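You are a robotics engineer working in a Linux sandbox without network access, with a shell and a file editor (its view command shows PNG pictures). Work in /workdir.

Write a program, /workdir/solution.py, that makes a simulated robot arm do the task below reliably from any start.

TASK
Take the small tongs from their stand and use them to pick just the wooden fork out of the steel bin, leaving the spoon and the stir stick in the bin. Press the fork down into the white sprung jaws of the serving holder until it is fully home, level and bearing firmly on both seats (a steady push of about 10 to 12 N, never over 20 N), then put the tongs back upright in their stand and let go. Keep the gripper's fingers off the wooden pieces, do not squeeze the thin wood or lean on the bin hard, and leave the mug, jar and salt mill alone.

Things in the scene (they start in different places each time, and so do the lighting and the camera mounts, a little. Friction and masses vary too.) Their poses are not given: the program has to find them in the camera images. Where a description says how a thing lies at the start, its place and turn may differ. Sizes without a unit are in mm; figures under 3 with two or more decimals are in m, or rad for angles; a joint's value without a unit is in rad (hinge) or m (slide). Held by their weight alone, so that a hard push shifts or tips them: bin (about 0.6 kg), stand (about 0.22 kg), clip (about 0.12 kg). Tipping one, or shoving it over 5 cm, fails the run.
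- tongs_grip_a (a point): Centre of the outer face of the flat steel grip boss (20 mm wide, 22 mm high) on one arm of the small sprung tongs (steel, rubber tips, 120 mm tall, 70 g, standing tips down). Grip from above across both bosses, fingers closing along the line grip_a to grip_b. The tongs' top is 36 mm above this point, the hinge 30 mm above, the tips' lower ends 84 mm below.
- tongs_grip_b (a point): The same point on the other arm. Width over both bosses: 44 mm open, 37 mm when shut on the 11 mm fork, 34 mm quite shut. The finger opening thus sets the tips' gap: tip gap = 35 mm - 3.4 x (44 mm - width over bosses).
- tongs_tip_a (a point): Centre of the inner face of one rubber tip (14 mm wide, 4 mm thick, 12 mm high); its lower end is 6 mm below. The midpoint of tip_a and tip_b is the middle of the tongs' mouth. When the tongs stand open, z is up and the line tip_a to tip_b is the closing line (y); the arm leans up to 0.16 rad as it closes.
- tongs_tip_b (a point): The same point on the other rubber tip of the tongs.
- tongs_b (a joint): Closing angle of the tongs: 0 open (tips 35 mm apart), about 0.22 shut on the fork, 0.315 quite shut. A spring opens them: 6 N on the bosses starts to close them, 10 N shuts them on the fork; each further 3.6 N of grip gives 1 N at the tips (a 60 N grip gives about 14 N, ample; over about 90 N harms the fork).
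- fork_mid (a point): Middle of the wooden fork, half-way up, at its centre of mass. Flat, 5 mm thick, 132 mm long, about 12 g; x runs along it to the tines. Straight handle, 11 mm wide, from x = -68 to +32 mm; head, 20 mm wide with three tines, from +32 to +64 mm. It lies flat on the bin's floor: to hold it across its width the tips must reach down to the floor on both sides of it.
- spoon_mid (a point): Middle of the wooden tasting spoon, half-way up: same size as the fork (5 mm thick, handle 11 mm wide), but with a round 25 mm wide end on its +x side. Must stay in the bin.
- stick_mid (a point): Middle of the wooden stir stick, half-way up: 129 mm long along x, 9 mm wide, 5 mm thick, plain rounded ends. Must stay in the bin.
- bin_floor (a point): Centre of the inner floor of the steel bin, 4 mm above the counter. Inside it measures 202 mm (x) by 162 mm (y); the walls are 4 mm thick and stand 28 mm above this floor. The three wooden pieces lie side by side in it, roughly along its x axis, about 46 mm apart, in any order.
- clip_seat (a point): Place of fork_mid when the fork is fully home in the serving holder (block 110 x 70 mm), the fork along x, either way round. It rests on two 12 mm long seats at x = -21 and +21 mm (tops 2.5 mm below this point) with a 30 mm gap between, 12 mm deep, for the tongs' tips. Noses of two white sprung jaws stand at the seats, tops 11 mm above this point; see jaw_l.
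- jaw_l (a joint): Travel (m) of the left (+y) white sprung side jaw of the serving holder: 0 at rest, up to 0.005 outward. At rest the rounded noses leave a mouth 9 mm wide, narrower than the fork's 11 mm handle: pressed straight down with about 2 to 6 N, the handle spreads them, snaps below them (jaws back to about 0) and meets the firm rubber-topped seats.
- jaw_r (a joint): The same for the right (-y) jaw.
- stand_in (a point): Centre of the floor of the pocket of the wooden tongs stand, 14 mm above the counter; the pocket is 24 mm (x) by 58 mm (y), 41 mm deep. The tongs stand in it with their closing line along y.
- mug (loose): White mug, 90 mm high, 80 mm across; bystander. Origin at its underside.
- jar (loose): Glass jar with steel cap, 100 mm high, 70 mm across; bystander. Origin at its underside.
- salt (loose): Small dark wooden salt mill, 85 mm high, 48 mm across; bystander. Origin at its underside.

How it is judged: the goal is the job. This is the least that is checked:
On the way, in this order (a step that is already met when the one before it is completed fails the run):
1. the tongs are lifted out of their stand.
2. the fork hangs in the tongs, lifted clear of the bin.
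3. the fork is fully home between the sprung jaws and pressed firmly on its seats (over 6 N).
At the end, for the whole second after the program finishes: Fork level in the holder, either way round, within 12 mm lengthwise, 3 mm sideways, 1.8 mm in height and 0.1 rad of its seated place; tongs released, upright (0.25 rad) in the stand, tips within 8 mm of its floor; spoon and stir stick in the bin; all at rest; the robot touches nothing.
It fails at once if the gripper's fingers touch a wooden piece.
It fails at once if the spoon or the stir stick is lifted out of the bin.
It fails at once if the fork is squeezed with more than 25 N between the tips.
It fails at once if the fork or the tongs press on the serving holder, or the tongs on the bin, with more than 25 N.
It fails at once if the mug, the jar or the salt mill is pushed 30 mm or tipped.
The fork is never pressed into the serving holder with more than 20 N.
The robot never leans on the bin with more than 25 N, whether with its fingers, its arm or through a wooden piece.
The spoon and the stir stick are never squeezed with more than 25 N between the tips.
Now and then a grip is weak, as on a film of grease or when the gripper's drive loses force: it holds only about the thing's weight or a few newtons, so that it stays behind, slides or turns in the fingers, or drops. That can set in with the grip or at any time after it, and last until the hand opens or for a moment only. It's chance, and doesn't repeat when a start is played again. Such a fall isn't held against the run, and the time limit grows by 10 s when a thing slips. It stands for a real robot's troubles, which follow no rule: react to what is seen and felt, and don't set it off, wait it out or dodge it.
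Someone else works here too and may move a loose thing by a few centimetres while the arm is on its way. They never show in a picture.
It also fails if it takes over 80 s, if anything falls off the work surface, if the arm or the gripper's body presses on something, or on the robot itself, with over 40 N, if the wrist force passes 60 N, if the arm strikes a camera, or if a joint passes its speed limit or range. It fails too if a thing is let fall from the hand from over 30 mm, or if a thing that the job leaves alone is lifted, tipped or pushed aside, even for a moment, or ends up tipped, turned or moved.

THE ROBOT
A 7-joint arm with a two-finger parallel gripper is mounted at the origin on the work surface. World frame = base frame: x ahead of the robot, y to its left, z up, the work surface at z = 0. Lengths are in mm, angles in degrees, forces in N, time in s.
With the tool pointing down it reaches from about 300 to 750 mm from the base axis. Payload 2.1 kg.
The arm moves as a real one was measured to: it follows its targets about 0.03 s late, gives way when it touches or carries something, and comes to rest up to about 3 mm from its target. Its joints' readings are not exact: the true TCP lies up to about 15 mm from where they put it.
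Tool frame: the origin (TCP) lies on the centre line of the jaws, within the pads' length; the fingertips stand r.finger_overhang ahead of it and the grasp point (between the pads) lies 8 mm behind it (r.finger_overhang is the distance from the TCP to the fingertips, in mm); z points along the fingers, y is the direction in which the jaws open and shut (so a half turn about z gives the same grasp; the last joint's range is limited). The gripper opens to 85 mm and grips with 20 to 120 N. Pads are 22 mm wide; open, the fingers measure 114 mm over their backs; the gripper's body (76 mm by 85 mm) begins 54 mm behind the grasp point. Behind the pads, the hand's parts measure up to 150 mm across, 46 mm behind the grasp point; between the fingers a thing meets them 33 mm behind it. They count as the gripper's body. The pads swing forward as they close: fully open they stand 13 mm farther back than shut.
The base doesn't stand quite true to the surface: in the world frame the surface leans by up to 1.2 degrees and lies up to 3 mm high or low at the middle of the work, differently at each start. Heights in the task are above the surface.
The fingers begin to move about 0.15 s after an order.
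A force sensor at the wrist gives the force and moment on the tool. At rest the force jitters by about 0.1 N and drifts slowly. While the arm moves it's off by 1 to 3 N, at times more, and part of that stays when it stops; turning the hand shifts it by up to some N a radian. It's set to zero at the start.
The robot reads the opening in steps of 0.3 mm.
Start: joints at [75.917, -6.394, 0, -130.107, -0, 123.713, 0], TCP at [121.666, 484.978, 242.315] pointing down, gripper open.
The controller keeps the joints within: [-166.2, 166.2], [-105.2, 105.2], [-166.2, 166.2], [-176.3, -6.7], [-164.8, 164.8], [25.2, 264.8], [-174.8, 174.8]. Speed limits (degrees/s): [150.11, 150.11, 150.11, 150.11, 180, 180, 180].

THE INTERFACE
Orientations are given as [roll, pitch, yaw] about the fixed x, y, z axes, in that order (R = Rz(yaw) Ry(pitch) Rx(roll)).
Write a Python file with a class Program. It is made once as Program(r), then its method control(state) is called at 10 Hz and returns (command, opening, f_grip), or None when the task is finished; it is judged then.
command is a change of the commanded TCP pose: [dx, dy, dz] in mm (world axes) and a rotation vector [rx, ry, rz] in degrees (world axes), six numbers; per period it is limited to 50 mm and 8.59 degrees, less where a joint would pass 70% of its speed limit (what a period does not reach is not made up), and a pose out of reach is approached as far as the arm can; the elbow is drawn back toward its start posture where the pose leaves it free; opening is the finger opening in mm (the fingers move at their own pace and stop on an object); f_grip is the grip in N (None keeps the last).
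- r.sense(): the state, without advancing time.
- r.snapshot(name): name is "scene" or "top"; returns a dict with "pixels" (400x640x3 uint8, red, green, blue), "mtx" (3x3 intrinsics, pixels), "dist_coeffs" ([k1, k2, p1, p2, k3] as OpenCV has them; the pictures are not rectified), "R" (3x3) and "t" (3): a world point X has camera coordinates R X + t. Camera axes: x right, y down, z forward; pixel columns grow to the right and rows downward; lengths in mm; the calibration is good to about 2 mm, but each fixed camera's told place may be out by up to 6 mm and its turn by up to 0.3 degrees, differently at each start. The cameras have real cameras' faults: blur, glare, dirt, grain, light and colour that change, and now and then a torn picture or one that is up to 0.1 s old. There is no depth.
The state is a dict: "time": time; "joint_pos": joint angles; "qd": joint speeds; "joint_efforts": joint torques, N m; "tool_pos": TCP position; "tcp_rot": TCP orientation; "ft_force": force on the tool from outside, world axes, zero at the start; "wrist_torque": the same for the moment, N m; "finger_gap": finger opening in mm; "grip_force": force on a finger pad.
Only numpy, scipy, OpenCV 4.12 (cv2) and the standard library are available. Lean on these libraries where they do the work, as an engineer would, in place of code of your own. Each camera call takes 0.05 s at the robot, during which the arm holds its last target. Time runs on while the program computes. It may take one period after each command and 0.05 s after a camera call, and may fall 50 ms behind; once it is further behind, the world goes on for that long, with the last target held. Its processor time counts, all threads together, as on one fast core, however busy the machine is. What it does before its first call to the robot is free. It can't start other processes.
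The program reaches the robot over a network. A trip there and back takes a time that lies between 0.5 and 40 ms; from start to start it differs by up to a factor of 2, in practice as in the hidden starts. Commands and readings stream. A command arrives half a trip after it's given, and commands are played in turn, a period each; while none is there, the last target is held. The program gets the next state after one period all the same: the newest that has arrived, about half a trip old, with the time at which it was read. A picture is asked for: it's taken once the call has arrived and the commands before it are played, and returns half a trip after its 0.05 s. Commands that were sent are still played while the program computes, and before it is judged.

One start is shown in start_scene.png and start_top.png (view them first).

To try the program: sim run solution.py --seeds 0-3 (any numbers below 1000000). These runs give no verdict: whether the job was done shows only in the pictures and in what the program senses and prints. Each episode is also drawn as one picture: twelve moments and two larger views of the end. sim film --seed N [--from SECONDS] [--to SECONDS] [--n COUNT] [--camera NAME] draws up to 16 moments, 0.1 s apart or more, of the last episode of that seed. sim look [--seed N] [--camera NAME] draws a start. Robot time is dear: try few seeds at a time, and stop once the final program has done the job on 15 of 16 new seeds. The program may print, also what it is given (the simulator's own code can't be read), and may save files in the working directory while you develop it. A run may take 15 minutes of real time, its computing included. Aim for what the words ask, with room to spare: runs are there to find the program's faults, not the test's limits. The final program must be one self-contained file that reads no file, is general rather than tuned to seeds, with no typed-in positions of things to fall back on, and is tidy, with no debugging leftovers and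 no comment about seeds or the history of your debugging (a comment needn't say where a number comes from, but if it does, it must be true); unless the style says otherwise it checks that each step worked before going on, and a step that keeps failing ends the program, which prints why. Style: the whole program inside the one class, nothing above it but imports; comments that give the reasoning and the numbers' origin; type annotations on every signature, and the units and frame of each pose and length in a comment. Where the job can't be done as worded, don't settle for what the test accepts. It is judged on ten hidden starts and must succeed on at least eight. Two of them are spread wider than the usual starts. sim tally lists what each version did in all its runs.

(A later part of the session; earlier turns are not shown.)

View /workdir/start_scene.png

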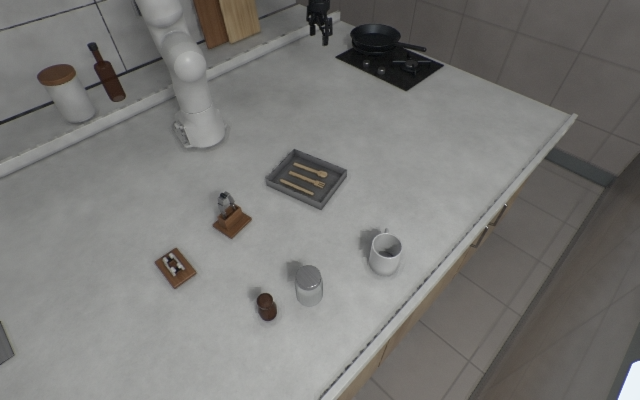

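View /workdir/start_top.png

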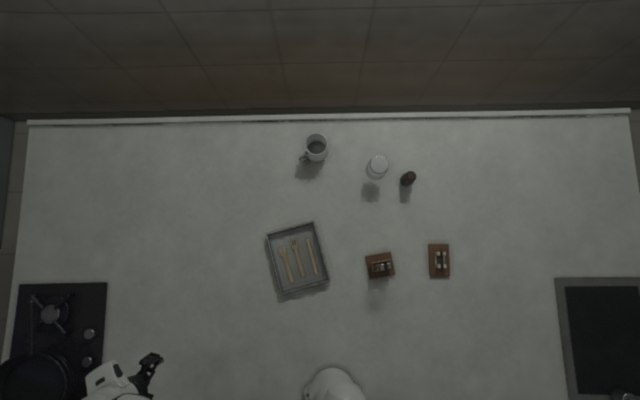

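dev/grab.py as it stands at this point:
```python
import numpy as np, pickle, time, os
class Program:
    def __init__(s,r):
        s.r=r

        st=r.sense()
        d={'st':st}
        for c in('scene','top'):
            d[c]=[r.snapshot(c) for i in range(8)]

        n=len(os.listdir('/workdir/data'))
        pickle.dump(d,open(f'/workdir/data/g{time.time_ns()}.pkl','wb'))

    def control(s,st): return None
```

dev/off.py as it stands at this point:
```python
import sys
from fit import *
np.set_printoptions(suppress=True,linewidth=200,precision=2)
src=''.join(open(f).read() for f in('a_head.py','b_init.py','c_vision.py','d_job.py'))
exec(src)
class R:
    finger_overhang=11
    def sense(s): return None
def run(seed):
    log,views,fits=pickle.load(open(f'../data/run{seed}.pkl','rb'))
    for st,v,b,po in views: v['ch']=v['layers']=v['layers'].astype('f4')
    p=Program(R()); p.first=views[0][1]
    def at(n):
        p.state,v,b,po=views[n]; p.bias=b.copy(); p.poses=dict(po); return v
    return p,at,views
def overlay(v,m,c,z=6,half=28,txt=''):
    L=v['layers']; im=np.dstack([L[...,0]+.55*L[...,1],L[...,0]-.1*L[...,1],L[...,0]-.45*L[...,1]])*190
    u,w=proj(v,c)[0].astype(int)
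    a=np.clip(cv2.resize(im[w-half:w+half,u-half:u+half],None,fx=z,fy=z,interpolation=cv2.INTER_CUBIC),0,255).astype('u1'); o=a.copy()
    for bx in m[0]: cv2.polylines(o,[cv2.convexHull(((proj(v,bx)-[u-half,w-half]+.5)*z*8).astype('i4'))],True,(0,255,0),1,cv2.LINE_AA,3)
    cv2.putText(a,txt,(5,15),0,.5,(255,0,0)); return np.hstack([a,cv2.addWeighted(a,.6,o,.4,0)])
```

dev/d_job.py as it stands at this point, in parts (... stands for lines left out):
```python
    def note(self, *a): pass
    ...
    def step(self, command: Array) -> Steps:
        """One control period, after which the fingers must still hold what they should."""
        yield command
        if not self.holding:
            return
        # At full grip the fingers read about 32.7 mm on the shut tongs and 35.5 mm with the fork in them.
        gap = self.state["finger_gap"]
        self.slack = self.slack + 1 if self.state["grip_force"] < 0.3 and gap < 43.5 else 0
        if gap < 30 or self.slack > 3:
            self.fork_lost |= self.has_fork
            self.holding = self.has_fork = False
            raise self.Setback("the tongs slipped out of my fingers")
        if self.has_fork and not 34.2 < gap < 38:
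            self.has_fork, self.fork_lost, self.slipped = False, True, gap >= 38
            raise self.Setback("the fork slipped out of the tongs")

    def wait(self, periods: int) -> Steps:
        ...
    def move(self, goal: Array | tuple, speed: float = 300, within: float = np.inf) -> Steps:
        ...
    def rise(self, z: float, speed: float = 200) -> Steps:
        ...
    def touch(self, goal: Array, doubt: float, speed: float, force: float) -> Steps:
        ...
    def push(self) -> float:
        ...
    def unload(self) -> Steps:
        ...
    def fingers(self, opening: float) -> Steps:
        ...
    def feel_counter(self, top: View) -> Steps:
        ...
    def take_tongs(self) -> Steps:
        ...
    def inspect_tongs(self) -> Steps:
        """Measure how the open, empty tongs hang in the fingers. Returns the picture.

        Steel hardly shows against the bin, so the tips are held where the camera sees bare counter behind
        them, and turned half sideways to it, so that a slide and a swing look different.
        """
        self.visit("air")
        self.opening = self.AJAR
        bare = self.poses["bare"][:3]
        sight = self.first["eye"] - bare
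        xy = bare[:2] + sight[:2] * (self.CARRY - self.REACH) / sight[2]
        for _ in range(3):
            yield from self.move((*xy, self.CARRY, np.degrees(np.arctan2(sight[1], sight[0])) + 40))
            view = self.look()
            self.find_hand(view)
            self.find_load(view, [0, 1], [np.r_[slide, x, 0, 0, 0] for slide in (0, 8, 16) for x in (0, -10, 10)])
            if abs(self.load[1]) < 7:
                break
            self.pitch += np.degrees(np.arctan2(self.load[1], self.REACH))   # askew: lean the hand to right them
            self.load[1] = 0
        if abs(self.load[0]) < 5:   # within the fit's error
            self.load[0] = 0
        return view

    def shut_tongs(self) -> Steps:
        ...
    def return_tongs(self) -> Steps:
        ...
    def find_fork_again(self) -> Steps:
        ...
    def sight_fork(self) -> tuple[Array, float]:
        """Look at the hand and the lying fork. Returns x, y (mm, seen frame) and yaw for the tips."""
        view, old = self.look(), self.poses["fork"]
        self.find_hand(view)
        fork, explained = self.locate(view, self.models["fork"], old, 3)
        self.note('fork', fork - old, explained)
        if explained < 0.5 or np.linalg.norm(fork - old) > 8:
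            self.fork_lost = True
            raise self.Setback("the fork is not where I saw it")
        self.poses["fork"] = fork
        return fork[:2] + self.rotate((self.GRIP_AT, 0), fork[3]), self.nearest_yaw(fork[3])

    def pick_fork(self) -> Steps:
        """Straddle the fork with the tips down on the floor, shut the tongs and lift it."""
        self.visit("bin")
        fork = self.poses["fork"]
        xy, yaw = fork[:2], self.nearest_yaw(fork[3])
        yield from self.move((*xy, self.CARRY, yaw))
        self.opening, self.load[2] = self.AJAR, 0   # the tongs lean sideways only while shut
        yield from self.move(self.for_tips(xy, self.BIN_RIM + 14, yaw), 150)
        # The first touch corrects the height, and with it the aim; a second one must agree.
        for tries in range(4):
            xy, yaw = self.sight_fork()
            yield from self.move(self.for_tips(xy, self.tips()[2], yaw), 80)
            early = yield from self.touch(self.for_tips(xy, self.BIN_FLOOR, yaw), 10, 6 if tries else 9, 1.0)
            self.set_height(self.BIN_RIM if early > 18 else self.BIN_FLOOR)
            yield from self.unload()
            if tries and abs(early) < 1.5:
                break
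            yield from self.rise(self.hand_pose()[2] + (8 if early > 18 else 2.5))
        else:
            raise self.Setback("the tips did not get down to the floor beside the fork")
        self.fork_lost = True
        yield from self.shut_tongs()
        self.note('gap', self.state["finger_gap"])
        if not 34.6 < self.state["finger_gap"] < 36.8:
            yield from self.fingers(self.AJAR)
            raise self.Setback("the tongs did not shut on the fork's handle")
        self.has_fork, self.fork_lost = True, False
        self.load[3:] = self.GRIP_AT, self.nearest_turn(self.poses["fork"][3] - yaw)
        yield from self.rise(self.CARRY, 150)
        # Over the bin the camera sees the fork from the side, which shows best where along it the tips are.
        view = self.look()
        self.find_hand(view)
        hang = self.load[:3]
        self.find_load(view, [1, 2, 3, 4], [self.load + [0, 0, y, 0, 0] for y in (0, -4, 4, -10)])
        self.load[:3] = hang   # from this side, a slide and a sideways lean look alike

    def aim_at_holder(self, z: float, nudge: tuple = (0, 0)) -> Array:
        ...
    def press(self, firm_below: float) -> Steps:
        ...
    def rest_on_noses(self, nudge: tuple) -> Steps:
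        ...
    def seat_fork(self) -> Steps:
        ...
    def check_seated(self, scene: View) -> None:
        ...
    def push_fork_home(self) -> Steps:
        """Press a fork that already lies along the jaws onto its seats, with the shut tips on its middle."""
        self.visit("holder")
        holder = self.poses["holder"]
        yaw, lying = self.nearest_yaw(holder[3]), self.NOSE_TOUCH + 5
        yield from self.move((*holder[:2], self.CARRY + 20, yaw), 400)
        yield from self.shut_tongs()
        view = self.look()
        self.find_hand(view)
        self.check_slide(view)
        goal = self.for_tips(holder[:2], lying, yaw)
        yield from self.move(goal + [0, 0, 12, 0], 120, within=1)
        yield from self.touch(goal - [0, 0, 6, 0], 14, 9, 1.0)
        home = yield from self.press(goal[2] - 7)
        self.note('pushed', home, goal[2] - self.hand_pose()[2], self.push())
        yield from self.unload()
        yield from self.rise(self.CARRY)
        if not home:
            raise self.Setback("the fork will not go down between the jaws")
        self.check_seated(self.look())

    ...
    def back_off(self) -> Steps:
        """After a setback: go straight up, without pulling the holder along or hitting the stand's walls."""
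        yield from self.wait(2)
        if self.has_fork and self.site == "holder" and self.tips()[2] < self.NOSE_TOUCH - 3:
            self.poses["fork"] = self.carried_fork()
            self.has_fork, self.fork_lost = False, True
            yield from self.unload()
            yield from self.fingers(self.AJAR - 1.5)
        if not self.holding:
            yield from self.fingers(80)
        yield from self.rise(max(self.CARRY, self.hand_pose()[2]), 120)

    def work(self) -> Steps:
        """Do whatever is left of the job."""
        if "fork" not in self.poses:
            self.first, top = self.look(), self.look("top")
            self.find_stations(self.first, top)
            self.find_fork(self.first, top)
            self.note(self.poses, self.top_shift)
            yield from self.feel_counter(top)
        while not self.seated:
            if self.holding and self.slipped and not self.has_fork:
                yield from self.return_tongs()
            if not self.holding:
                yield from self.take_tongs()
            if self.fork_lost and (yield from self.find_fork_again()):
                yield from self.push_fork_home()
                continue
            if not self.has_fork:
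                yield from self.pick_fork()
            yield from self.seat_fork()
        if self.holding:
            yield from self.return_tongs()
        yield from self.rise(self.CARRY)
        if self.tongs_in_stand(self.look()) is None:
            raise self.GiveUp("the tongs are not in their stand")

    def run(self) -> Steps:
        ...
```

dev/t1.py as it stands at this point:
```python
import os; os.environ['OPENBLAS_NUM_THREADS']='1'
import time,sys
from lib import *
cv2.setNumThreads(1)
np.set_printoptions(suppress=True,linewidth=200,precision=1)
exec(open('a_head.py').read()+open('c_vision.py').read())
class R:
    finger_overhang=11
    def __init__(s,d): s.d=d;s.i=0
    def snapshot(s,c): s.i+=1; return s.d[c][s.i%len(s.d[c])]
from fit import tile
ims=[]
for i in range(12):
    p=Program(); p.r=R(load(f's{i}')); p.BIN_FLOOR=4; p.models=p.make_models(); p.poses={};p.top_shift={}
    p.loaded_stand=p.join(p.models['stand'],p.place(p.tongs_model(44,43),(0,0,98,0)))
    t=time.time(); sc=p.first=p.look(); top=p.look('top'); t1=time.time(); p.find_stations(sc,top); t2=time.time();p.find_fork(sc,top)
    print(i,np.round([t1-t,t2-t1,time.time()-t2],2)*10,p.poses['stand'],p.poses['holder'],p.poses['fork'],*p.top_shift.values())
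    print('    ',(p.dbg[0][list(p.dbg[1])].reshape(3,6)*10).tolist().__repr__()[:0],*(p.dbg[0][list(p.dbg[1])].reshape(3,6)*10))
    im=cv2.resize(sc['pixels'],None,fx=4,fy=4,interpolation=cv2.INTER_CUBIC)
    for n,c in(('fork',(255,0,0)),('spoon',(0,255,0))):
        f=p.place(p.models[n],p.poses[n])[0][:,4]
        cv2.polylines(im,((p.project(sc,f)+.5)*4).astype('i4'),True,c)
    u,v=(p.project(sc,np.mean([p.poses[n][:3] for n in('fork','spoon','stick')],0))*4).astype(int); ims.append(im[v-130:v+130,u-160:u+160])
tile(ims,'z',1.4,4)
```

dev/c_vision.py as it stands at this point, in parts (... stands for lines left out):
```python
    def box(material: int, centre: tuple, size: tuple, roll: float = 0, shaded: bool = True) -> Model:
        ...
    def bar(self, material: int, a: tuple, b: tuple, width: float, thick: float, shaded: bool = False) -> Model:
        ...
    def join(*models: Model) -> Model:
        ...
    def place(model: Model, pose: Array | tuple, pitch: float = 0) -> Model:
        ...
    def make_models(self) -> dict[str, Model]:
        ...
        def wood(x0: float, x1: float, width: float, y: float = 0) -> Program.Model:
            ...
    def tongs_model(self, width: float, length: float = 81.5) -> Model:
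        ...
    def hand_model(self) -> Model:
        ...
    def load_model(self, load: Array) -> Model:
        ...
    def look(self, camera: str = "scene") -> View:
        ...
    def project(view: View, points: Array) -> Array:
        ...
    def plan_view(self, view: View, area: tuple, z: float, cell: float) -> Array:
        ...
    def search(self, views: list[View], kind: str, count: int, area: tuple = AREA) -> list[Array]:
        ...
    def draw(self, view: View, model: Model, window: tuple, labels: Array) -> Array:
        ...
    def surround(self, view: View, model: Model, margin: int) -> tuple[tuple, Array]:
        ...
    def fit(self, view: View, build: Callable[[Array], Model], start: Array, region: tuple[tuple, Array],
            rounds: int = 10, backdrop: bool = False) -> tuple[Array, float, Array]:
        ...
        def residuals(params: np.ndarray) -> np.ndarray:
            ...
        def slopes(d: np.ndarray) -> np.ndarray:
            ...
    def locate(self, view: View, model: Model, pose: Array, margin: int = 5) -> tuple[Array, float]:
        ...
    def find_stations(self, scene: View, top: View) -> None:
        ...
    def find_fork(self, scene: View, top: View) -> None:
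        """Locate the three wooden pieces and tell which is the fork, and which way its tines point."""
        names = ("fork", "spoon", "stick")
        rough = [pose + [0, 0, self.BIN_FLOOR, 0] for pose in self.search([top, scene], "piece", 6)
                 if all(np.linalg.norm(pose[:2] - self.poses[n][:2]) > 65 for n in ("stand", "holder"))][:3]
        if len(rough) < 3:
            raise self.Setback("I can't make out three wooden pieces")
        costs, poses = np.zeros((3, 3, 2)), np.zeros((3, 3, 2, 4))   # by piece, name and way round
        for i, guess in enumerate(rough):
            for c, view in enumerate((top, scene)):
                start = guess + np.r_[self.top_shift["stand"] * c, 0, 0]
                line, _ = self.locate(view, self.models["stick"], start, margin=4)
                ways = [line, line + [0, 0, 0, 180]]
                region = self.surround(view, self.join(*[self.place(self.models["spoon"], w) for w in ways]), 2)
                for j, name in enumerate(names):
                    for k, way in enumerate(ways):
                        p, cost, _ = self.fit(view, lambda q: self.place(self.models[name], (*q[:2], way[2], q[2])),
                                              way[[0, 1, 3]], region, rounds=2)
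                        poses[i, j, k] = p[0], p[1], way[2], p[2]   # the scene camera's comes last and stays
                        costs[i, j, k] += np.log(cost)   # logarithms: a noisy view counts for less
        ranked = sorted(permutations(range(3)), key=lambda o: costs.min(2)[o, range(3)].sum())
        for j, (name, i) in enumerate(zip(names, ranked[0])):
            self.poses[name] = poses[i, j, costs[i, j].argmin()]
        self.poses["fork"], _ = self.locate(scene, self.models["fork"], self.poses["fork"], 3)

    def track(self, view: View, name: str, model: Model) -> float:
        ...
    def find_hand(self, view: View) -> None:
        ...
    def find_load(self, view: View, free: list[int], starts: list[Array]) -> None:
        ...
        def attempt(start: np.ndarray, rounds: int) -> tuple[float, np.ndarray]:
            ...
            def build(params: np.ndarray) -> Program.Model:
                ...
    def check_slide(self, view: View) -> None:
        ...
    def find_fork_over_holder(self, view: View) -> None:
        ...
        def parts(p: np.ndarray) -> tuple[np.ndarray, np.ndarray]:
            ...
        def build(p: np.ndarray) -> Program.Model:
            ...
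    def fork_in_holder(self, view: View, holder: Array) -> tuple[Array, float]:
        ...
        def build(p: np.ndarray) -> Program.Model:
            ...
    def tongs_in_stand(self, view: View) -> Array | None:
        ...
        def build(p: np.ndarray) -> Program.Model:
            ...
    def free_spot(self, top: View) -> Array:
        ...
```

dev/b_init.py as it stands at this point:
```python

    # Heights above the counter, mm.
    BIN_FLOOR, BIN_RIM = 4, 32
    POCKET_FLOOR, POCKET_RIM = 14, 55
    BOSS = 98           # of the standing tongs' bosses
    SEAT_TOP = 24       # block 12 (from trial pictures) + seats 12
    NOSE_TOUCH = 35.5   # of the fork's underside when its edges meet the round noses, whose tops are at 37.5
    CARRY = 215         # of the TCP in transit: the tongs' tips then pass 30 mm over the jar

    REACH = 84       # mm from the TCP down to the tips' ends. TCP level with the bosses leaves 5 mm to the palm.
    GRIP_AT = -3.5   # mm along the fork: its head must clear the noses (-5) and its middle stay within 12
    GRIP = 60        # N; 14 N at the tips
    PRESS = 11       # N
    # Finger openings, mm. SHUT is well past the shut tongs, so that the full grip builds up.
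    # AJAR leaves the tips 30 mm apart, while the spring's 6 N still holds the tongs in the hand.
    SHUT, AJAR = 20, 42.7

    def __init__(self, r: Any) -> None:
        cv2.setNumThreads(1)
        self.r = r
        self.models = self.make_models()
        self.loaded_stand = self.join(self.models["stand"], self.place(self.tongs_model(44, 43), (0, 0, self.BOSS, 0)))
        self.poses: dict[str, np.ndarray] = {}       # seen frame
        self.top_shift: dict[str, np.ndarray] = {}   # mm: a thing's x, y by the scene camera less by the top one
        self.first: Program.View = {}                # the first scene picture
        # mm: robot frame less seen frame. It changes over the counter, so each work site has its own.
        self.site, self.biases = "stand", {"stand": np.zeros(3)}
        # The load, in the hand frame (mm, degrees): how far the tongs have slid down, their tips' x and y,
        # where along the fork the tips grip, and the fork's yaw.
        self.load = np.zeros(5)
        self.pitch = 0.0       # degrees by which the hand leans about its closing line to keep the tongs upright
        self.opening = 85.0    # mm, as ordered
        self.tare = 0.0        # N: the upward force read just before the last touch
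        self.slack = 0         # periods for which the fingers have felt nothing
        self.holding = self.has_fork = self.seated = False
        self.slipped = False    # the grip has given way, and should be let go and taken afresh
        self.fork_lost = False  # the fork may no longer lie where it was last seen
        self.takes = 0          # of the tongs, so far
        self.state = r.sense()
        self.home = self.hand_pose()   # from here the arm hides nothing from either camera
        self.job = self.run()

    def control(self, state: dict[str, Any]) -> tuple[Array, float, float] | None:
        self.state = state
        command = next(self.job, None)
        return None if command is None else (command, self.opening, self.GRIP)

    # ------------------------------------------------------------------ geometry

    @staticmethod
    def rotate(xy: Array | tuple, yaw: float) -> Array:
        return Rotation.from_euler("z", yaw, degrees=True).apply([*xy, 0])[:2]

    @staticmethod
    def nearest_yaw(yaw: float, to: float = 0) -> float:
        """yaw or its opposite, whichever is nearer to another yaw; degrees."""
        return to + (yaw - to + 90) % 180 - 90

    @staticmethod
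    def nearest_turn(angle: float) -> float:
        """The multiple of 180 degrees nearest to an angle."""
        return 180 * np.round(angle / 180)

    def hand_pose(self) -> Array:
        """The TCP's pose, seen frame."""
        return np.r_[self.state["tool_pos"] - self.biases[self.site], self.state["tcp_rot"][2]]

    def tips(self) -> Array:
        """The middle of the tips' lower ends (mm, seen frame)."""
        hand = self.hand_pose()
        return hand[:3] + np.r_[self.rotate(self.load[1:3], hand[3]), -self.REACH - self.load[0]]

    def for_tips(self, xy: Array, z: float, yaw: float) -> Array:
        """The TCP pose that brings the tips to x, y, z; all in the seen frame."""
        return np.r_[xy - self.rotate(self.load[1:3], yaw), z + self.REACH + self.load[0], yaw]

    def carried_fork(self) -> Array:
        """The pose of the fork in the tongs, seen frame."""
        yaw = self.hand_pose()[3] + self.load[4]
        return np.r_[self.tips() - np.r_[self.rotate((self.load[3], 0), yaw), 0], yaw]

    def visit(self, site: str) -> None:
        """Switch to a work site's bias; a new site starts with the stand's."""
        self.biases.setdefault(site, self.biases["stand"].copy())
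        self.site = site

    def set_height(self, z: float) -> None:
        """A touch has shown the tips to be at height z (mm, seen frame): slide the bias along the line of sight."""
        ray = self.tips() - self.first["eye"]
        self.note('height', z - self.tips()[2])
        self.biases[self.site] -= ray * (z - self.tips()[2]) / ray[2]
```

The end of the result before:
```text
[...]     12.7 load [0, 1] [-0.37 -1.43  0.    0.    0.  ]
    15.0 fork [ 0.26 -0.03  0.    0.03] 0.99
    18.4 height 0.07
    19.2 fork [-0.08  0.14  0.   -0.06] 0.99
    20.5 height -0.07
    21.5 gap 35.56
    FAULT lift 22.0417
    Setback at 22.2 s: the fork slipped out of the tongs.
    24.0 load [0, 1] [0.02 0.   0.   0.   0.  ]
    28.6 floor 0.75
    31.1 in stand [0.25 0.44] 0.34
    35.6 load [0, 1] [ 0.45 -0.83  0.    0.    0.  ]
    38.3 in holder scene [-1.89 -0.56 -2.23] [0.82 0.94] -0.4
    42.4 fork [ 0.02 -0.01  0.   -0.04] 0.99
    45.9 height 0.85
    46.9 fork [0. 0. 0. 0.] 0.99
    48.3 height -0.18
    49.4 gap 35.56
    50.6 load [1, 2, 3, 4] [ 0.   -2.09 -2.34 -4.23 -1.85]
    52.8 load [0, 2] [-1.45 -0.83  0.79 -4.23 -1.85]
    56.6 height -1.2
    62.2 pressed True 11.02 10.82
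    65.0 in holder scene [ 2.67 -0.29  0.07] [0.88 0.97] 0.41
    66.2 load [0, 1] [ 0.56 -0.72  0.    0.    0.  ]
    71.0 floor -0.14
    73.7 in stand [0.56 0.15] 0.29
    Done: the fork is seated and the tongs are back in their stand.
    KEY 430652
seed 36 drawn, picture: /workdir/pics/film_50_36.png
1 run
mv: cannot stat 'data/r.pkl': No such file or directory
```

```bash
cd /workdir; sim film --seed 31 --from 24.8 --to 54 --n 12 --camera scene
```

View /workdir/pics/film_45_31.png

```text
picture: /workdir/pics/part_0_31.png
```

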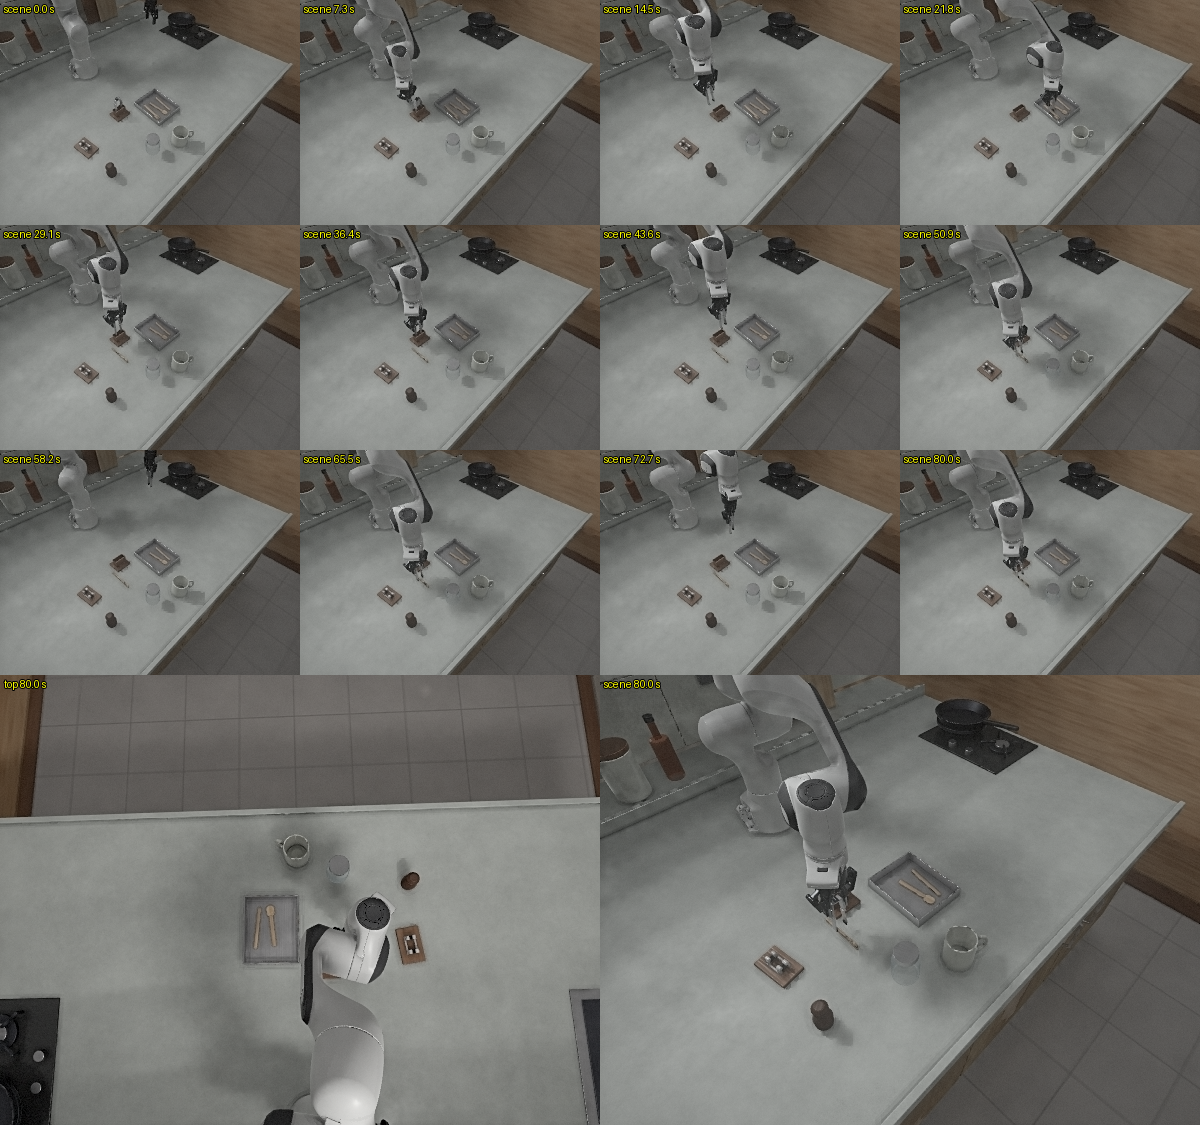

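```bash
cd /workdir/dev; python3 - <<'E'
s=open('d_job.py').read()
def rep(a,b,n=1):
    global s
    assert a in s,a
    s=s.replace(a,b)
def between(a,b,new):
    global s
    i=s.index(a); j=s.index(b,i); s=s[:i]+new+s[j:]
rep(' < 0.3 and gap < 43.5 else 0',' < 0.3 else 0')
rep('''            self.has_fork, self.fork_lost, self.slipped = False, True, gap >= 38
            raise self.Setback("the fork slipped out of the tongs")''','''            # Left behind on the floor, it is still where it was; from higher up it may be anywhere.
            self.has_fork, self.fork_lost = False, self.site != "bin" or self.tips()[2] > self.BIN_RIM
            self.drops += 1
            self.slipped = self.drops > 1
            raise self.Setback("the fork slipped out of the tongs")''')
rep('''            self.find_load(view, [0, 1], [np.r_[slide, x, 0, 0, 0] for slide in (0, 8, 16) for x in (0, -10, 10)])
            if abs(self.load[1]) < 7:
                break
            self.pitch += np.degrees(np.arctan2(self.load[1], self.REACH))   # askew: lean the hand to right them
            self.load[1] = 0
''','''            self.find_load(view, [0, 1], [np.r_[slide, x, 0, 0, 0] for slide in (0, 8, 16) for x in (0, -10, 10)])
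            if abs(self.load[1]) < 7:
                break
            # They hang askew: lean the hand to right them.
            self.pitch = np.clip(self.pitch + np.degrees(np.arctan2(self.load[1], self.REACH)), -25, 25)
            self.load[1] = 0
''')
rep('''        if explained < 0.5 or np.linalg.norm(fork - old) > 8:''','''        if explained < 0.65 * self.fork_clarity or np.linalg.norm(fork - old) > 14:''')
between('''        self.fork_lost = True
        yield from self.shut_tongs()''','''        self.has_fork, self.fork_lost = True, False''','''        yield from self.shut_tongs()
        gap = self.state["finger_gap"]
        self.note('gap', gap)
        if not 34.6 < gap < 36.8:
            yield from self.fingers(self.AJAR)
            if 33.4 < gap < 34.6:   # its 5 mm thickness: after a fall it stands on edge, so brush it over
                yield from self.rise(self.hand_pose()[2] + 7)
                yield from self.move(self.hand_pose() + np.r_[self.rotate((0, 18), yaw), 0, 0], 60)
            raise self.Setback("the tongs did not shut on the fork's handle")
''')
rep("self.has_fork, self.fork_lost = True, False","self.has_fork = True")
rep('''        yield from self.rise(max(self.CARRY, self.hand_pose()[2]), 120)
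''','''        yield from self.rise(max(self.CARRY, self.hand_pose()[2]), 120)
        if self.holding and not self.slipped and self.opening == self.SHUT and self.state["grip_force"] < self.GRIP / 2:
            yield from self.fingers(self.AJAR)   # the drive has lost its force: see whether a new grip has it back
            yield from self.shut_tongs()
''')
rep('''        if "fork" not in self.poses:
            self.first''','''        if "bare" not in self.poses:
            if self.first:
                yield from self.move(self.home)
            self.first''')
open('d_job.py','w').write(s)
s=open('c_vision.py').read()
rep('''        self.poses["fork"], _ = self.locate(scene, self.models["fork"], self.poses["fork"], 3)
''','''        self.poses["fork"], self.fork_clarity = self.locate(scene, self.models["fork"], self.poses["fork"], 3)
''')
between("        ranked = sorted(","        self.poses[\"fork\"], self",'''        misfit = costs.min(2)
        order = min(permutations(range(3)), key=lambda o: misfit[o, range(3)].sum())
        i = order[0]
        self.note('pieces', misfit[list(order)] - misfit.min(1)[list(order), None], abs(np.diff(costs[i, 0])))
        if misfit[i, 0] > misfit[i].min() + 0.3:
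            raise self.Setback("none of the wooden pieces looks like the fork")
        self.poses["fork"] = poses[i, 0, costs[i, 0].argmin()]
''')
rep('''self.poses["fork"] = poses[i, 0, costs[i, 0].argmin()]
        self.poses["fork"], self.fork_clarity = self.locate(scene, self.models["fork"], self.poses["fork"], 3)''','''self.poses["fork"], self.fork_clarity = self.locate(scene, self.models["fork"], poses[i, 0, costs[i, 0].argmin()], 3)''')
open('c_vision.py','w').write(s)
s=open('b_init.py').read()
rep("        self.takes = 0          # of the tongs, so far\n","        self.fork_clarity = 1.0  # the warmth explained when the fork was found\n        self.takes = self.drops = 0   # takes of the tongs and drops of the fork so far\n")
open('b_init.py','w').write(s)
E
cat > grab.py <<'E'
import pickle
class Program:
    def __init__(s,r):
        d={'st':r.sense()}
        for c in('scene','top'): d[c]=[r.snapshot(c) for i in range(3)]
        k=abs(int(d['scene'][0]['t'][0]*1000)); print('KEY',k)
        pickle.dump(d,open(f'/workdir/data/g{k}.pkl','wb'))
    def control(s,st): return None
E
cd ..; sim run dev/grab.py --seeds 100-147 > data/last.txt; python3 - <<'P'
import re,os
for l in open('/workdir/data/last.txt'):
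    m=re.match(r'seed (\d+):',l)
    if m: s=m[1]
    m=re.search(r'KEY (\d+)',l)
    if m: os.replace(f'/workdir/data/g{m[1]}.pkl',f'/workdir/data/s{s}.pkl')
P
cd dev; cat > t1.py <<'E'
from off import *
from multiprocessing import Pool
class R:
    finger_overhang=11
    def __init__(s,d): s.d=d;s.i=0
    def sense(s): return s.d['st']
    def snapshot(s,c): s.i+=1; return s.d[c][s.i%3]
def f(i):
    p=Program(R(load(f's{i}'))); out=[]; p.note=lambda *a:out.append(a)
    sc=p.first=p.look(); top=p.look('top')
    try: p.find_stations(sc,top); p.find_fork(sc,top)
    except Exception as e: return f'{i} {e!r} {out}',None
    m=out[0][1]; spot=p.free_spot(top)
    e=[p.locate(sc,mm,p.poses[n])[1] for n,mm in(('stand',p.loaded_stand),('holder',p.models['holder']))]
    t=f"{i} {p.poses['stand'][[0,1,3]].round()} {p.poses['holder'][[0,1,3]].round()} {p.poses['fork'][[0,1,3]].round()} spot{(spot-p.poses['stand'][:2]).round()} fork margin {m[0,1:].min()-m[0,0]:.2f} way {out[0][2]} clar {p.fork_clarity:.2f} {np.round(e,2)} {(p.top_shift['stand']-p.top_shift['holder']).round()}"
    im=cv2.resize(np.clip(sc['pixels']*(170/np.median(sc['pixels'][150:300,200:400])),0,255).astype('u1'),None,fx=2,fy=2,interpolation=cv2.INTER_CUBIC)
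    for n in('fork','stand','holder'):
        q=p.place(p.models[n],p.poses[n])[0]; q=q[:,4] if n=='fork' else q[:1,4]
        cv2.polylines(im,((p.project(sc,q)+.5)*2).astype('i4'),True,(255,0,0) if n=='fork' else (0,255,0) if n=='stand' else (0,0,255))
    cv2.circle(im,(p.project(sc,np.r_[spot,0])*2).astype(int),3,(0,255,255))
    u,v=(p.project(sc,p.poses['stand'][:3])*2).astype(int); a=im[v-120:v+120,u-155:u+185].copy(); cv2.putText(a,str(i),(3,15),0,.5,(255,0,0))
    return t,a
with Pool(4) as P: r=P.map(f,range(100,148))
for t,_ in r: print(t)
ims=[a for _,a in r if a is not None]
tile(ims[:24],'z',1,5);tile(ims[24:],'h',1,5)
E
python3 t1.py
```

```text
100 [ 485. -109.   21.] [ 518. -312.   -5.] [562. 119. -10.] spot[-107.   24.] fork margin 0.68 way [1.51] clar 0.97 [0.91 0.96] [-0.  1.]
101 [ 542. -137.    1.] [ 590. -334.   22.] [631.  34.   2.] spot[-107.   27.] fork margin 0.92 way [1.84] clar 0.99 [0.96 0.97] [ 0. -2.]
102 [481.  -2. -14.] [ 458. -256.   -0.] [517. 233.  -6.] spot[-110.    0.] fork margin 1.02 way [2.37] clar 0.98 [0.99 0.99] [-5.  2.]
103 [ 509. -114.  -19.] [ 462. -364.  -23.] [517. 139.  15.] spot[-107.   24.] fork margin 0.75 way [1.64] clar 0.99 [0.97 0.97] [-4.  0.]
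104 [460. -43.   2.] [ 490. -293.   10.] [553. 194. -14.] spot[-110.   10.] fork margin 1.48 way [2.7] clar 0.99 [0.98 0.98] [-1.  1.]
105 [ 455. -104.    9.] [ 447. -297.   -5.] [505. 124.   1.] spot[-107.   25.] fork margin 0.60 way [1.48] clar 0.98 [0.96 0.91] [-4.  2.]
106 [545.  45. -18.] [ 527. -144.   18.] [631. 249. 172.] spot[-110.   -9.] fork margin 0.44 way [1.03] clar 0.98 [0.97 0.98] [-5.  3.]
107 [ 466. -121.   -9.] [ 520. -266.   -9.] [534. 182.  15.] spot[-106.   28.] fork margin 0.80 way [1.8] clar 0.97 [0.97 0.97] [ 0. -1.]
108 [543. -99.   4.] [ 551. -290.   -9.] [594. 178.   1.] spot[-108.   20.] fork margin 0.68 way [1.55] clar 0.99 [0.98 0.97] [-4.  0.]
109 [469.  60.   2.] [ 472. -160.    9.] [560. 369.  -5.] spot[-109.  -14.] fork margin 0.89 way [2.59] clar 0.97 [0.99 0.98] [ 2. -3.]
110 [535.  84.  13.] [ 540. -127.   10.] [578. 312.   4.] spot[-109.  -17.] fork margin 1.09 way [2.52] clar 0.99 [0.99 0.99] [-3. -1.]
111 [527.  -3.  15.] [ 561. -244.  -12.] [550. 149. 182.] spot[-110.    1.] fork margin 0.85 way [1.99] clar 0.99 [0.97 0.97] [-1. -1.]
112 [607. -10.  -7.] [ 579. -230.    2.] [592. 241. -19.] spot[-110.    2.] fork margin 1.40 way [2.43] clar 0.97 [0.97 0.96] [-1. -0.]
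113 [541. -26.  15.] [ 496. -215.    0.] [535. 157.  -1.] spot[-110.    5.] fork margin 0.87 way [1.8] clar 0.99 [0.98 0.98] [-3.  0.]
114 [445. -27.  14.] [ 421. -270.   13.] [489. 191.   8.] spot[-110.    7.] fork margin 0.80 way [1.57] clar 0.98 [0.97 0.96] [0. 0.]
115 [517. -71. -12.] [ 460. -342.  -22.] [558. 106.  10.] spot[-109.   15.] fork margin 0.78 way [1.33] clar 0.99 [0.98 0.96] [-2. -2.]
116 [578. -39.   7.] [ 567. -187.   -9.] [628. 216.  16.] spot[-110.    7.] fork margin 0.23 way [0.92] clar 0.91 [0.96 0.98] [-1. -0.]
117 [535. -87.  17.] [ 556. -330.  -20.] [624. 176.  -6.] spot[-109.   18.] fork margin 1.32 way [2.52] clar 0.99 [0.99 0.96] [-4.  1.]
118 [440. -43.  21.] [ 426. -261.  -16.] [503. 163.  -4.] spot[-109.   11.] fork margin 0.40 way [0.99] clar 0.82 [0.98 0.97] [-4. -1.]
119 [ 486. -139.    2.] [ 541. -311.   22.] [604. 179. -19.] spot[-106.   30.] fork margin 0.84 way [2.1] clar 0.87 [0.86 0.95] [-1.  2.]
120 [ 464. -107.  -15.] [ 516. -277.   12.] [587. 119.   3.] spot[-107.   25.] fork margin 1.13 way [2.17] clar 0.98 [0.94 0.96] [0. 1.]
121 [427. -65.   7.] [ 473. -262.  -20.] [525. 107.   1.] spot[-109.   17.] fork margin 1.09 way [2.12] clar 0.99 [0.98 0.95] [-4. -1.]
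122 [ 555. -107.    3.] [ 581. -257.   13.] [654.  84. -16.] spot[-108.   21.] fork margin 1.18 way [1.85] clar 0.98 [0.96 0.97] [-2. -0.]
123 [ 486. -142.  -13.] [ 472. -329.    6.] [520. 113. -14.] spot[-106.   31.] fork margin 1.12 way [2.24] clar 0.99 [0.96 0.95] [-1.  4.]
124 [ 459. -125.   18.] [ 444. -336.    4.] [533. 122.   9.] spot[-110.    0.] fork margin 0.95 way [1.82] clar 0.99 [0.97 0.99] [-2.  3.]
125 [544.  -1.  -9.] [ 558. -188.   17.] [634. 188.  -5.] spot[-110.    0.] fork margin 0.21 way [1.27] clar 0.78 [0.97 0.98] [-1.  2.]
126 [593.   5.  -7.] [ 584. -204.   13.] [599. 279.  23.] spot[-110.   -1.] fork margin 0.97 way [2.] clar 0.95 [0.99 0.98] [ 0. -0.]
127 [469. -12. -17.] [ 505. -182.    1.] [492. 210.  19.] spot[-110.    3.] fork margin 1.20 way [2.39] clar 0.99 [0.98 0.98] [-3.  1.]
128 [534.  -5.  19.] [ 544. -190.   -5.] [615. 291.   1.] spot[-110.    1.] fork margin 0.11 way [1.32] clar 0.91 [0.71 0.87] [ 1. -1.]
129 [433. -62.  -5.] [ 480. -288.   -1.] [484. 224.  13.] spot[-109.   16.] fork margin 1.21 way [2.66] clar 0.99 [0.98 0.97] [-2. -1.]
130 [417. -95. -17.] [ 415. -350.    4.] [481.  94.  -3.] spot[-107.   25.] fork margin 0.67 way [2.02] clar 0.99 [0.96 0.97] [-2.  3.]
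131 [ 411. -116.   -9.] [ 443. -290.   13.] [495. 185. -11.] spot[-106.   30.] fork margin 0.96 way [2.13] clar 0.98 [0.97 0.97] [-1.  1.]
132 [ 606. -164.    6.] [ 581. -359.  -15.] [615. 134.  20.] spot[-106.   29.] fork margin 1.01 way [1.84] clar 0.99 [0.87 0.96] [-1.  0.]
133 [501. -25.  10.] [ 517. -201.  -20.] [610. 208.   8.] spot[-110.    5.] fork margin 0.46 way [1.29] clar 0.91 [0.99 0.98] [-2. -2.]
134 [ 491. -147.  -10.] [ 500. -288.    3.] [557. 164.  11.] spot[-105.   32.] fork margin 0.86 way [2.24] clar 0.99 [0.98 0.98] [-2.  1.]
135 [558. -55.  -0.] [ 576. -201.   -9.] [600. 133.  16.] spot[-109.   11.] fork margin 0.58 way [1.3] clar 0.94 [0.96 0.97] [1. 0.]
136 [492.  15.  19.] [ 512. -189.   11.] [494. 242.  -8.] spot[-110.   -3.] fork margin 0.85 way [1.63] clar 0.99 [0.98 0.97] [-2.  0.]
137 [ 506. -114.   11.] [ 557. -390.   22.] [608.  33.   2.] spot[-107.   24.] fork margin 0.83 way [1.44] clar 0.98 [0.98 0.97] [-2. -0.]
138 [566.  -4.  -4.] [ 586. -187.  -12.] [580. 240.  10.] spot[-110.    1.] fork margin 0.29 way [1.16] clar 0.96 [0.97 0.97] [-0.  0.]
139 [434.  92.  11.] [ 500. -156.  -18.] [513. 296. -22.] spot[-98. -50.] fork margin 0.76 way [1.71] clar 0.97 [0.99 0.95] [-3.  3.]
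140 [ 566. -156.   11.] [ 593. -356.   11.] [666. 157. -13.] spot[-106.   29.] fork margin 1.09 way [1.91] clar 0.99 [0.98 0.96] [-2. -2.]
141 [512. -78.  -3.] [ 568. -342.   -6.] [578. 132. -14.] spot[-109.   17.] fork margin 0.50 way [1.01] clar 0.97 [0.92 0.95] [-3. -2.]
142 [500. -30.  12.] [ 573. -197.   16.] [544. 252.  11.] spot[-110.    7.] fork margin 0.18 way [0.5] clar 0.79 [0.95 0.92] [-4. -1.]
143 [569. -93.   0.] [ 627. -291.   18.] [617. 154.   0.] spot[-109.   18.] fork margin 0.87 way [1.9] clar 0.99 [0.87 0.92] [-4. -0.]
144 [482. -23.  10.] [ 539. -237.   15.] [555. 132.  -9.] spot[-110.    5.] fork margin 0.79 way [2.35] clar 0.99 [0.94 0.94] [-1. -0.]
145 [438. -54.   5.] [ 499. -236.   -4.] [511. 158.  -6.] spot[-109.   13.] fork margin 0.38 way [1.12] clar 0.72 [0.92 0.96] [0. 1.]
146 [ 568. -136.   -4.] [ 551. -364.   22.] [609.  59.  -2.] spot[-107.   26.] fork margin 0.91 way [1.87] clar 0.97 [0.97 0.95] [ 2. -1.]
147 [515.  -7.   8.] [ 497. -192.   14.] [546. 232.   5.] spot[-110.    2.] fork margin 1.13 way [2.06] clar 0.99 [0.98 0.98] [-3.  0.]
```

View /workdir/pics/z.png

View /workdir/pics/h.png

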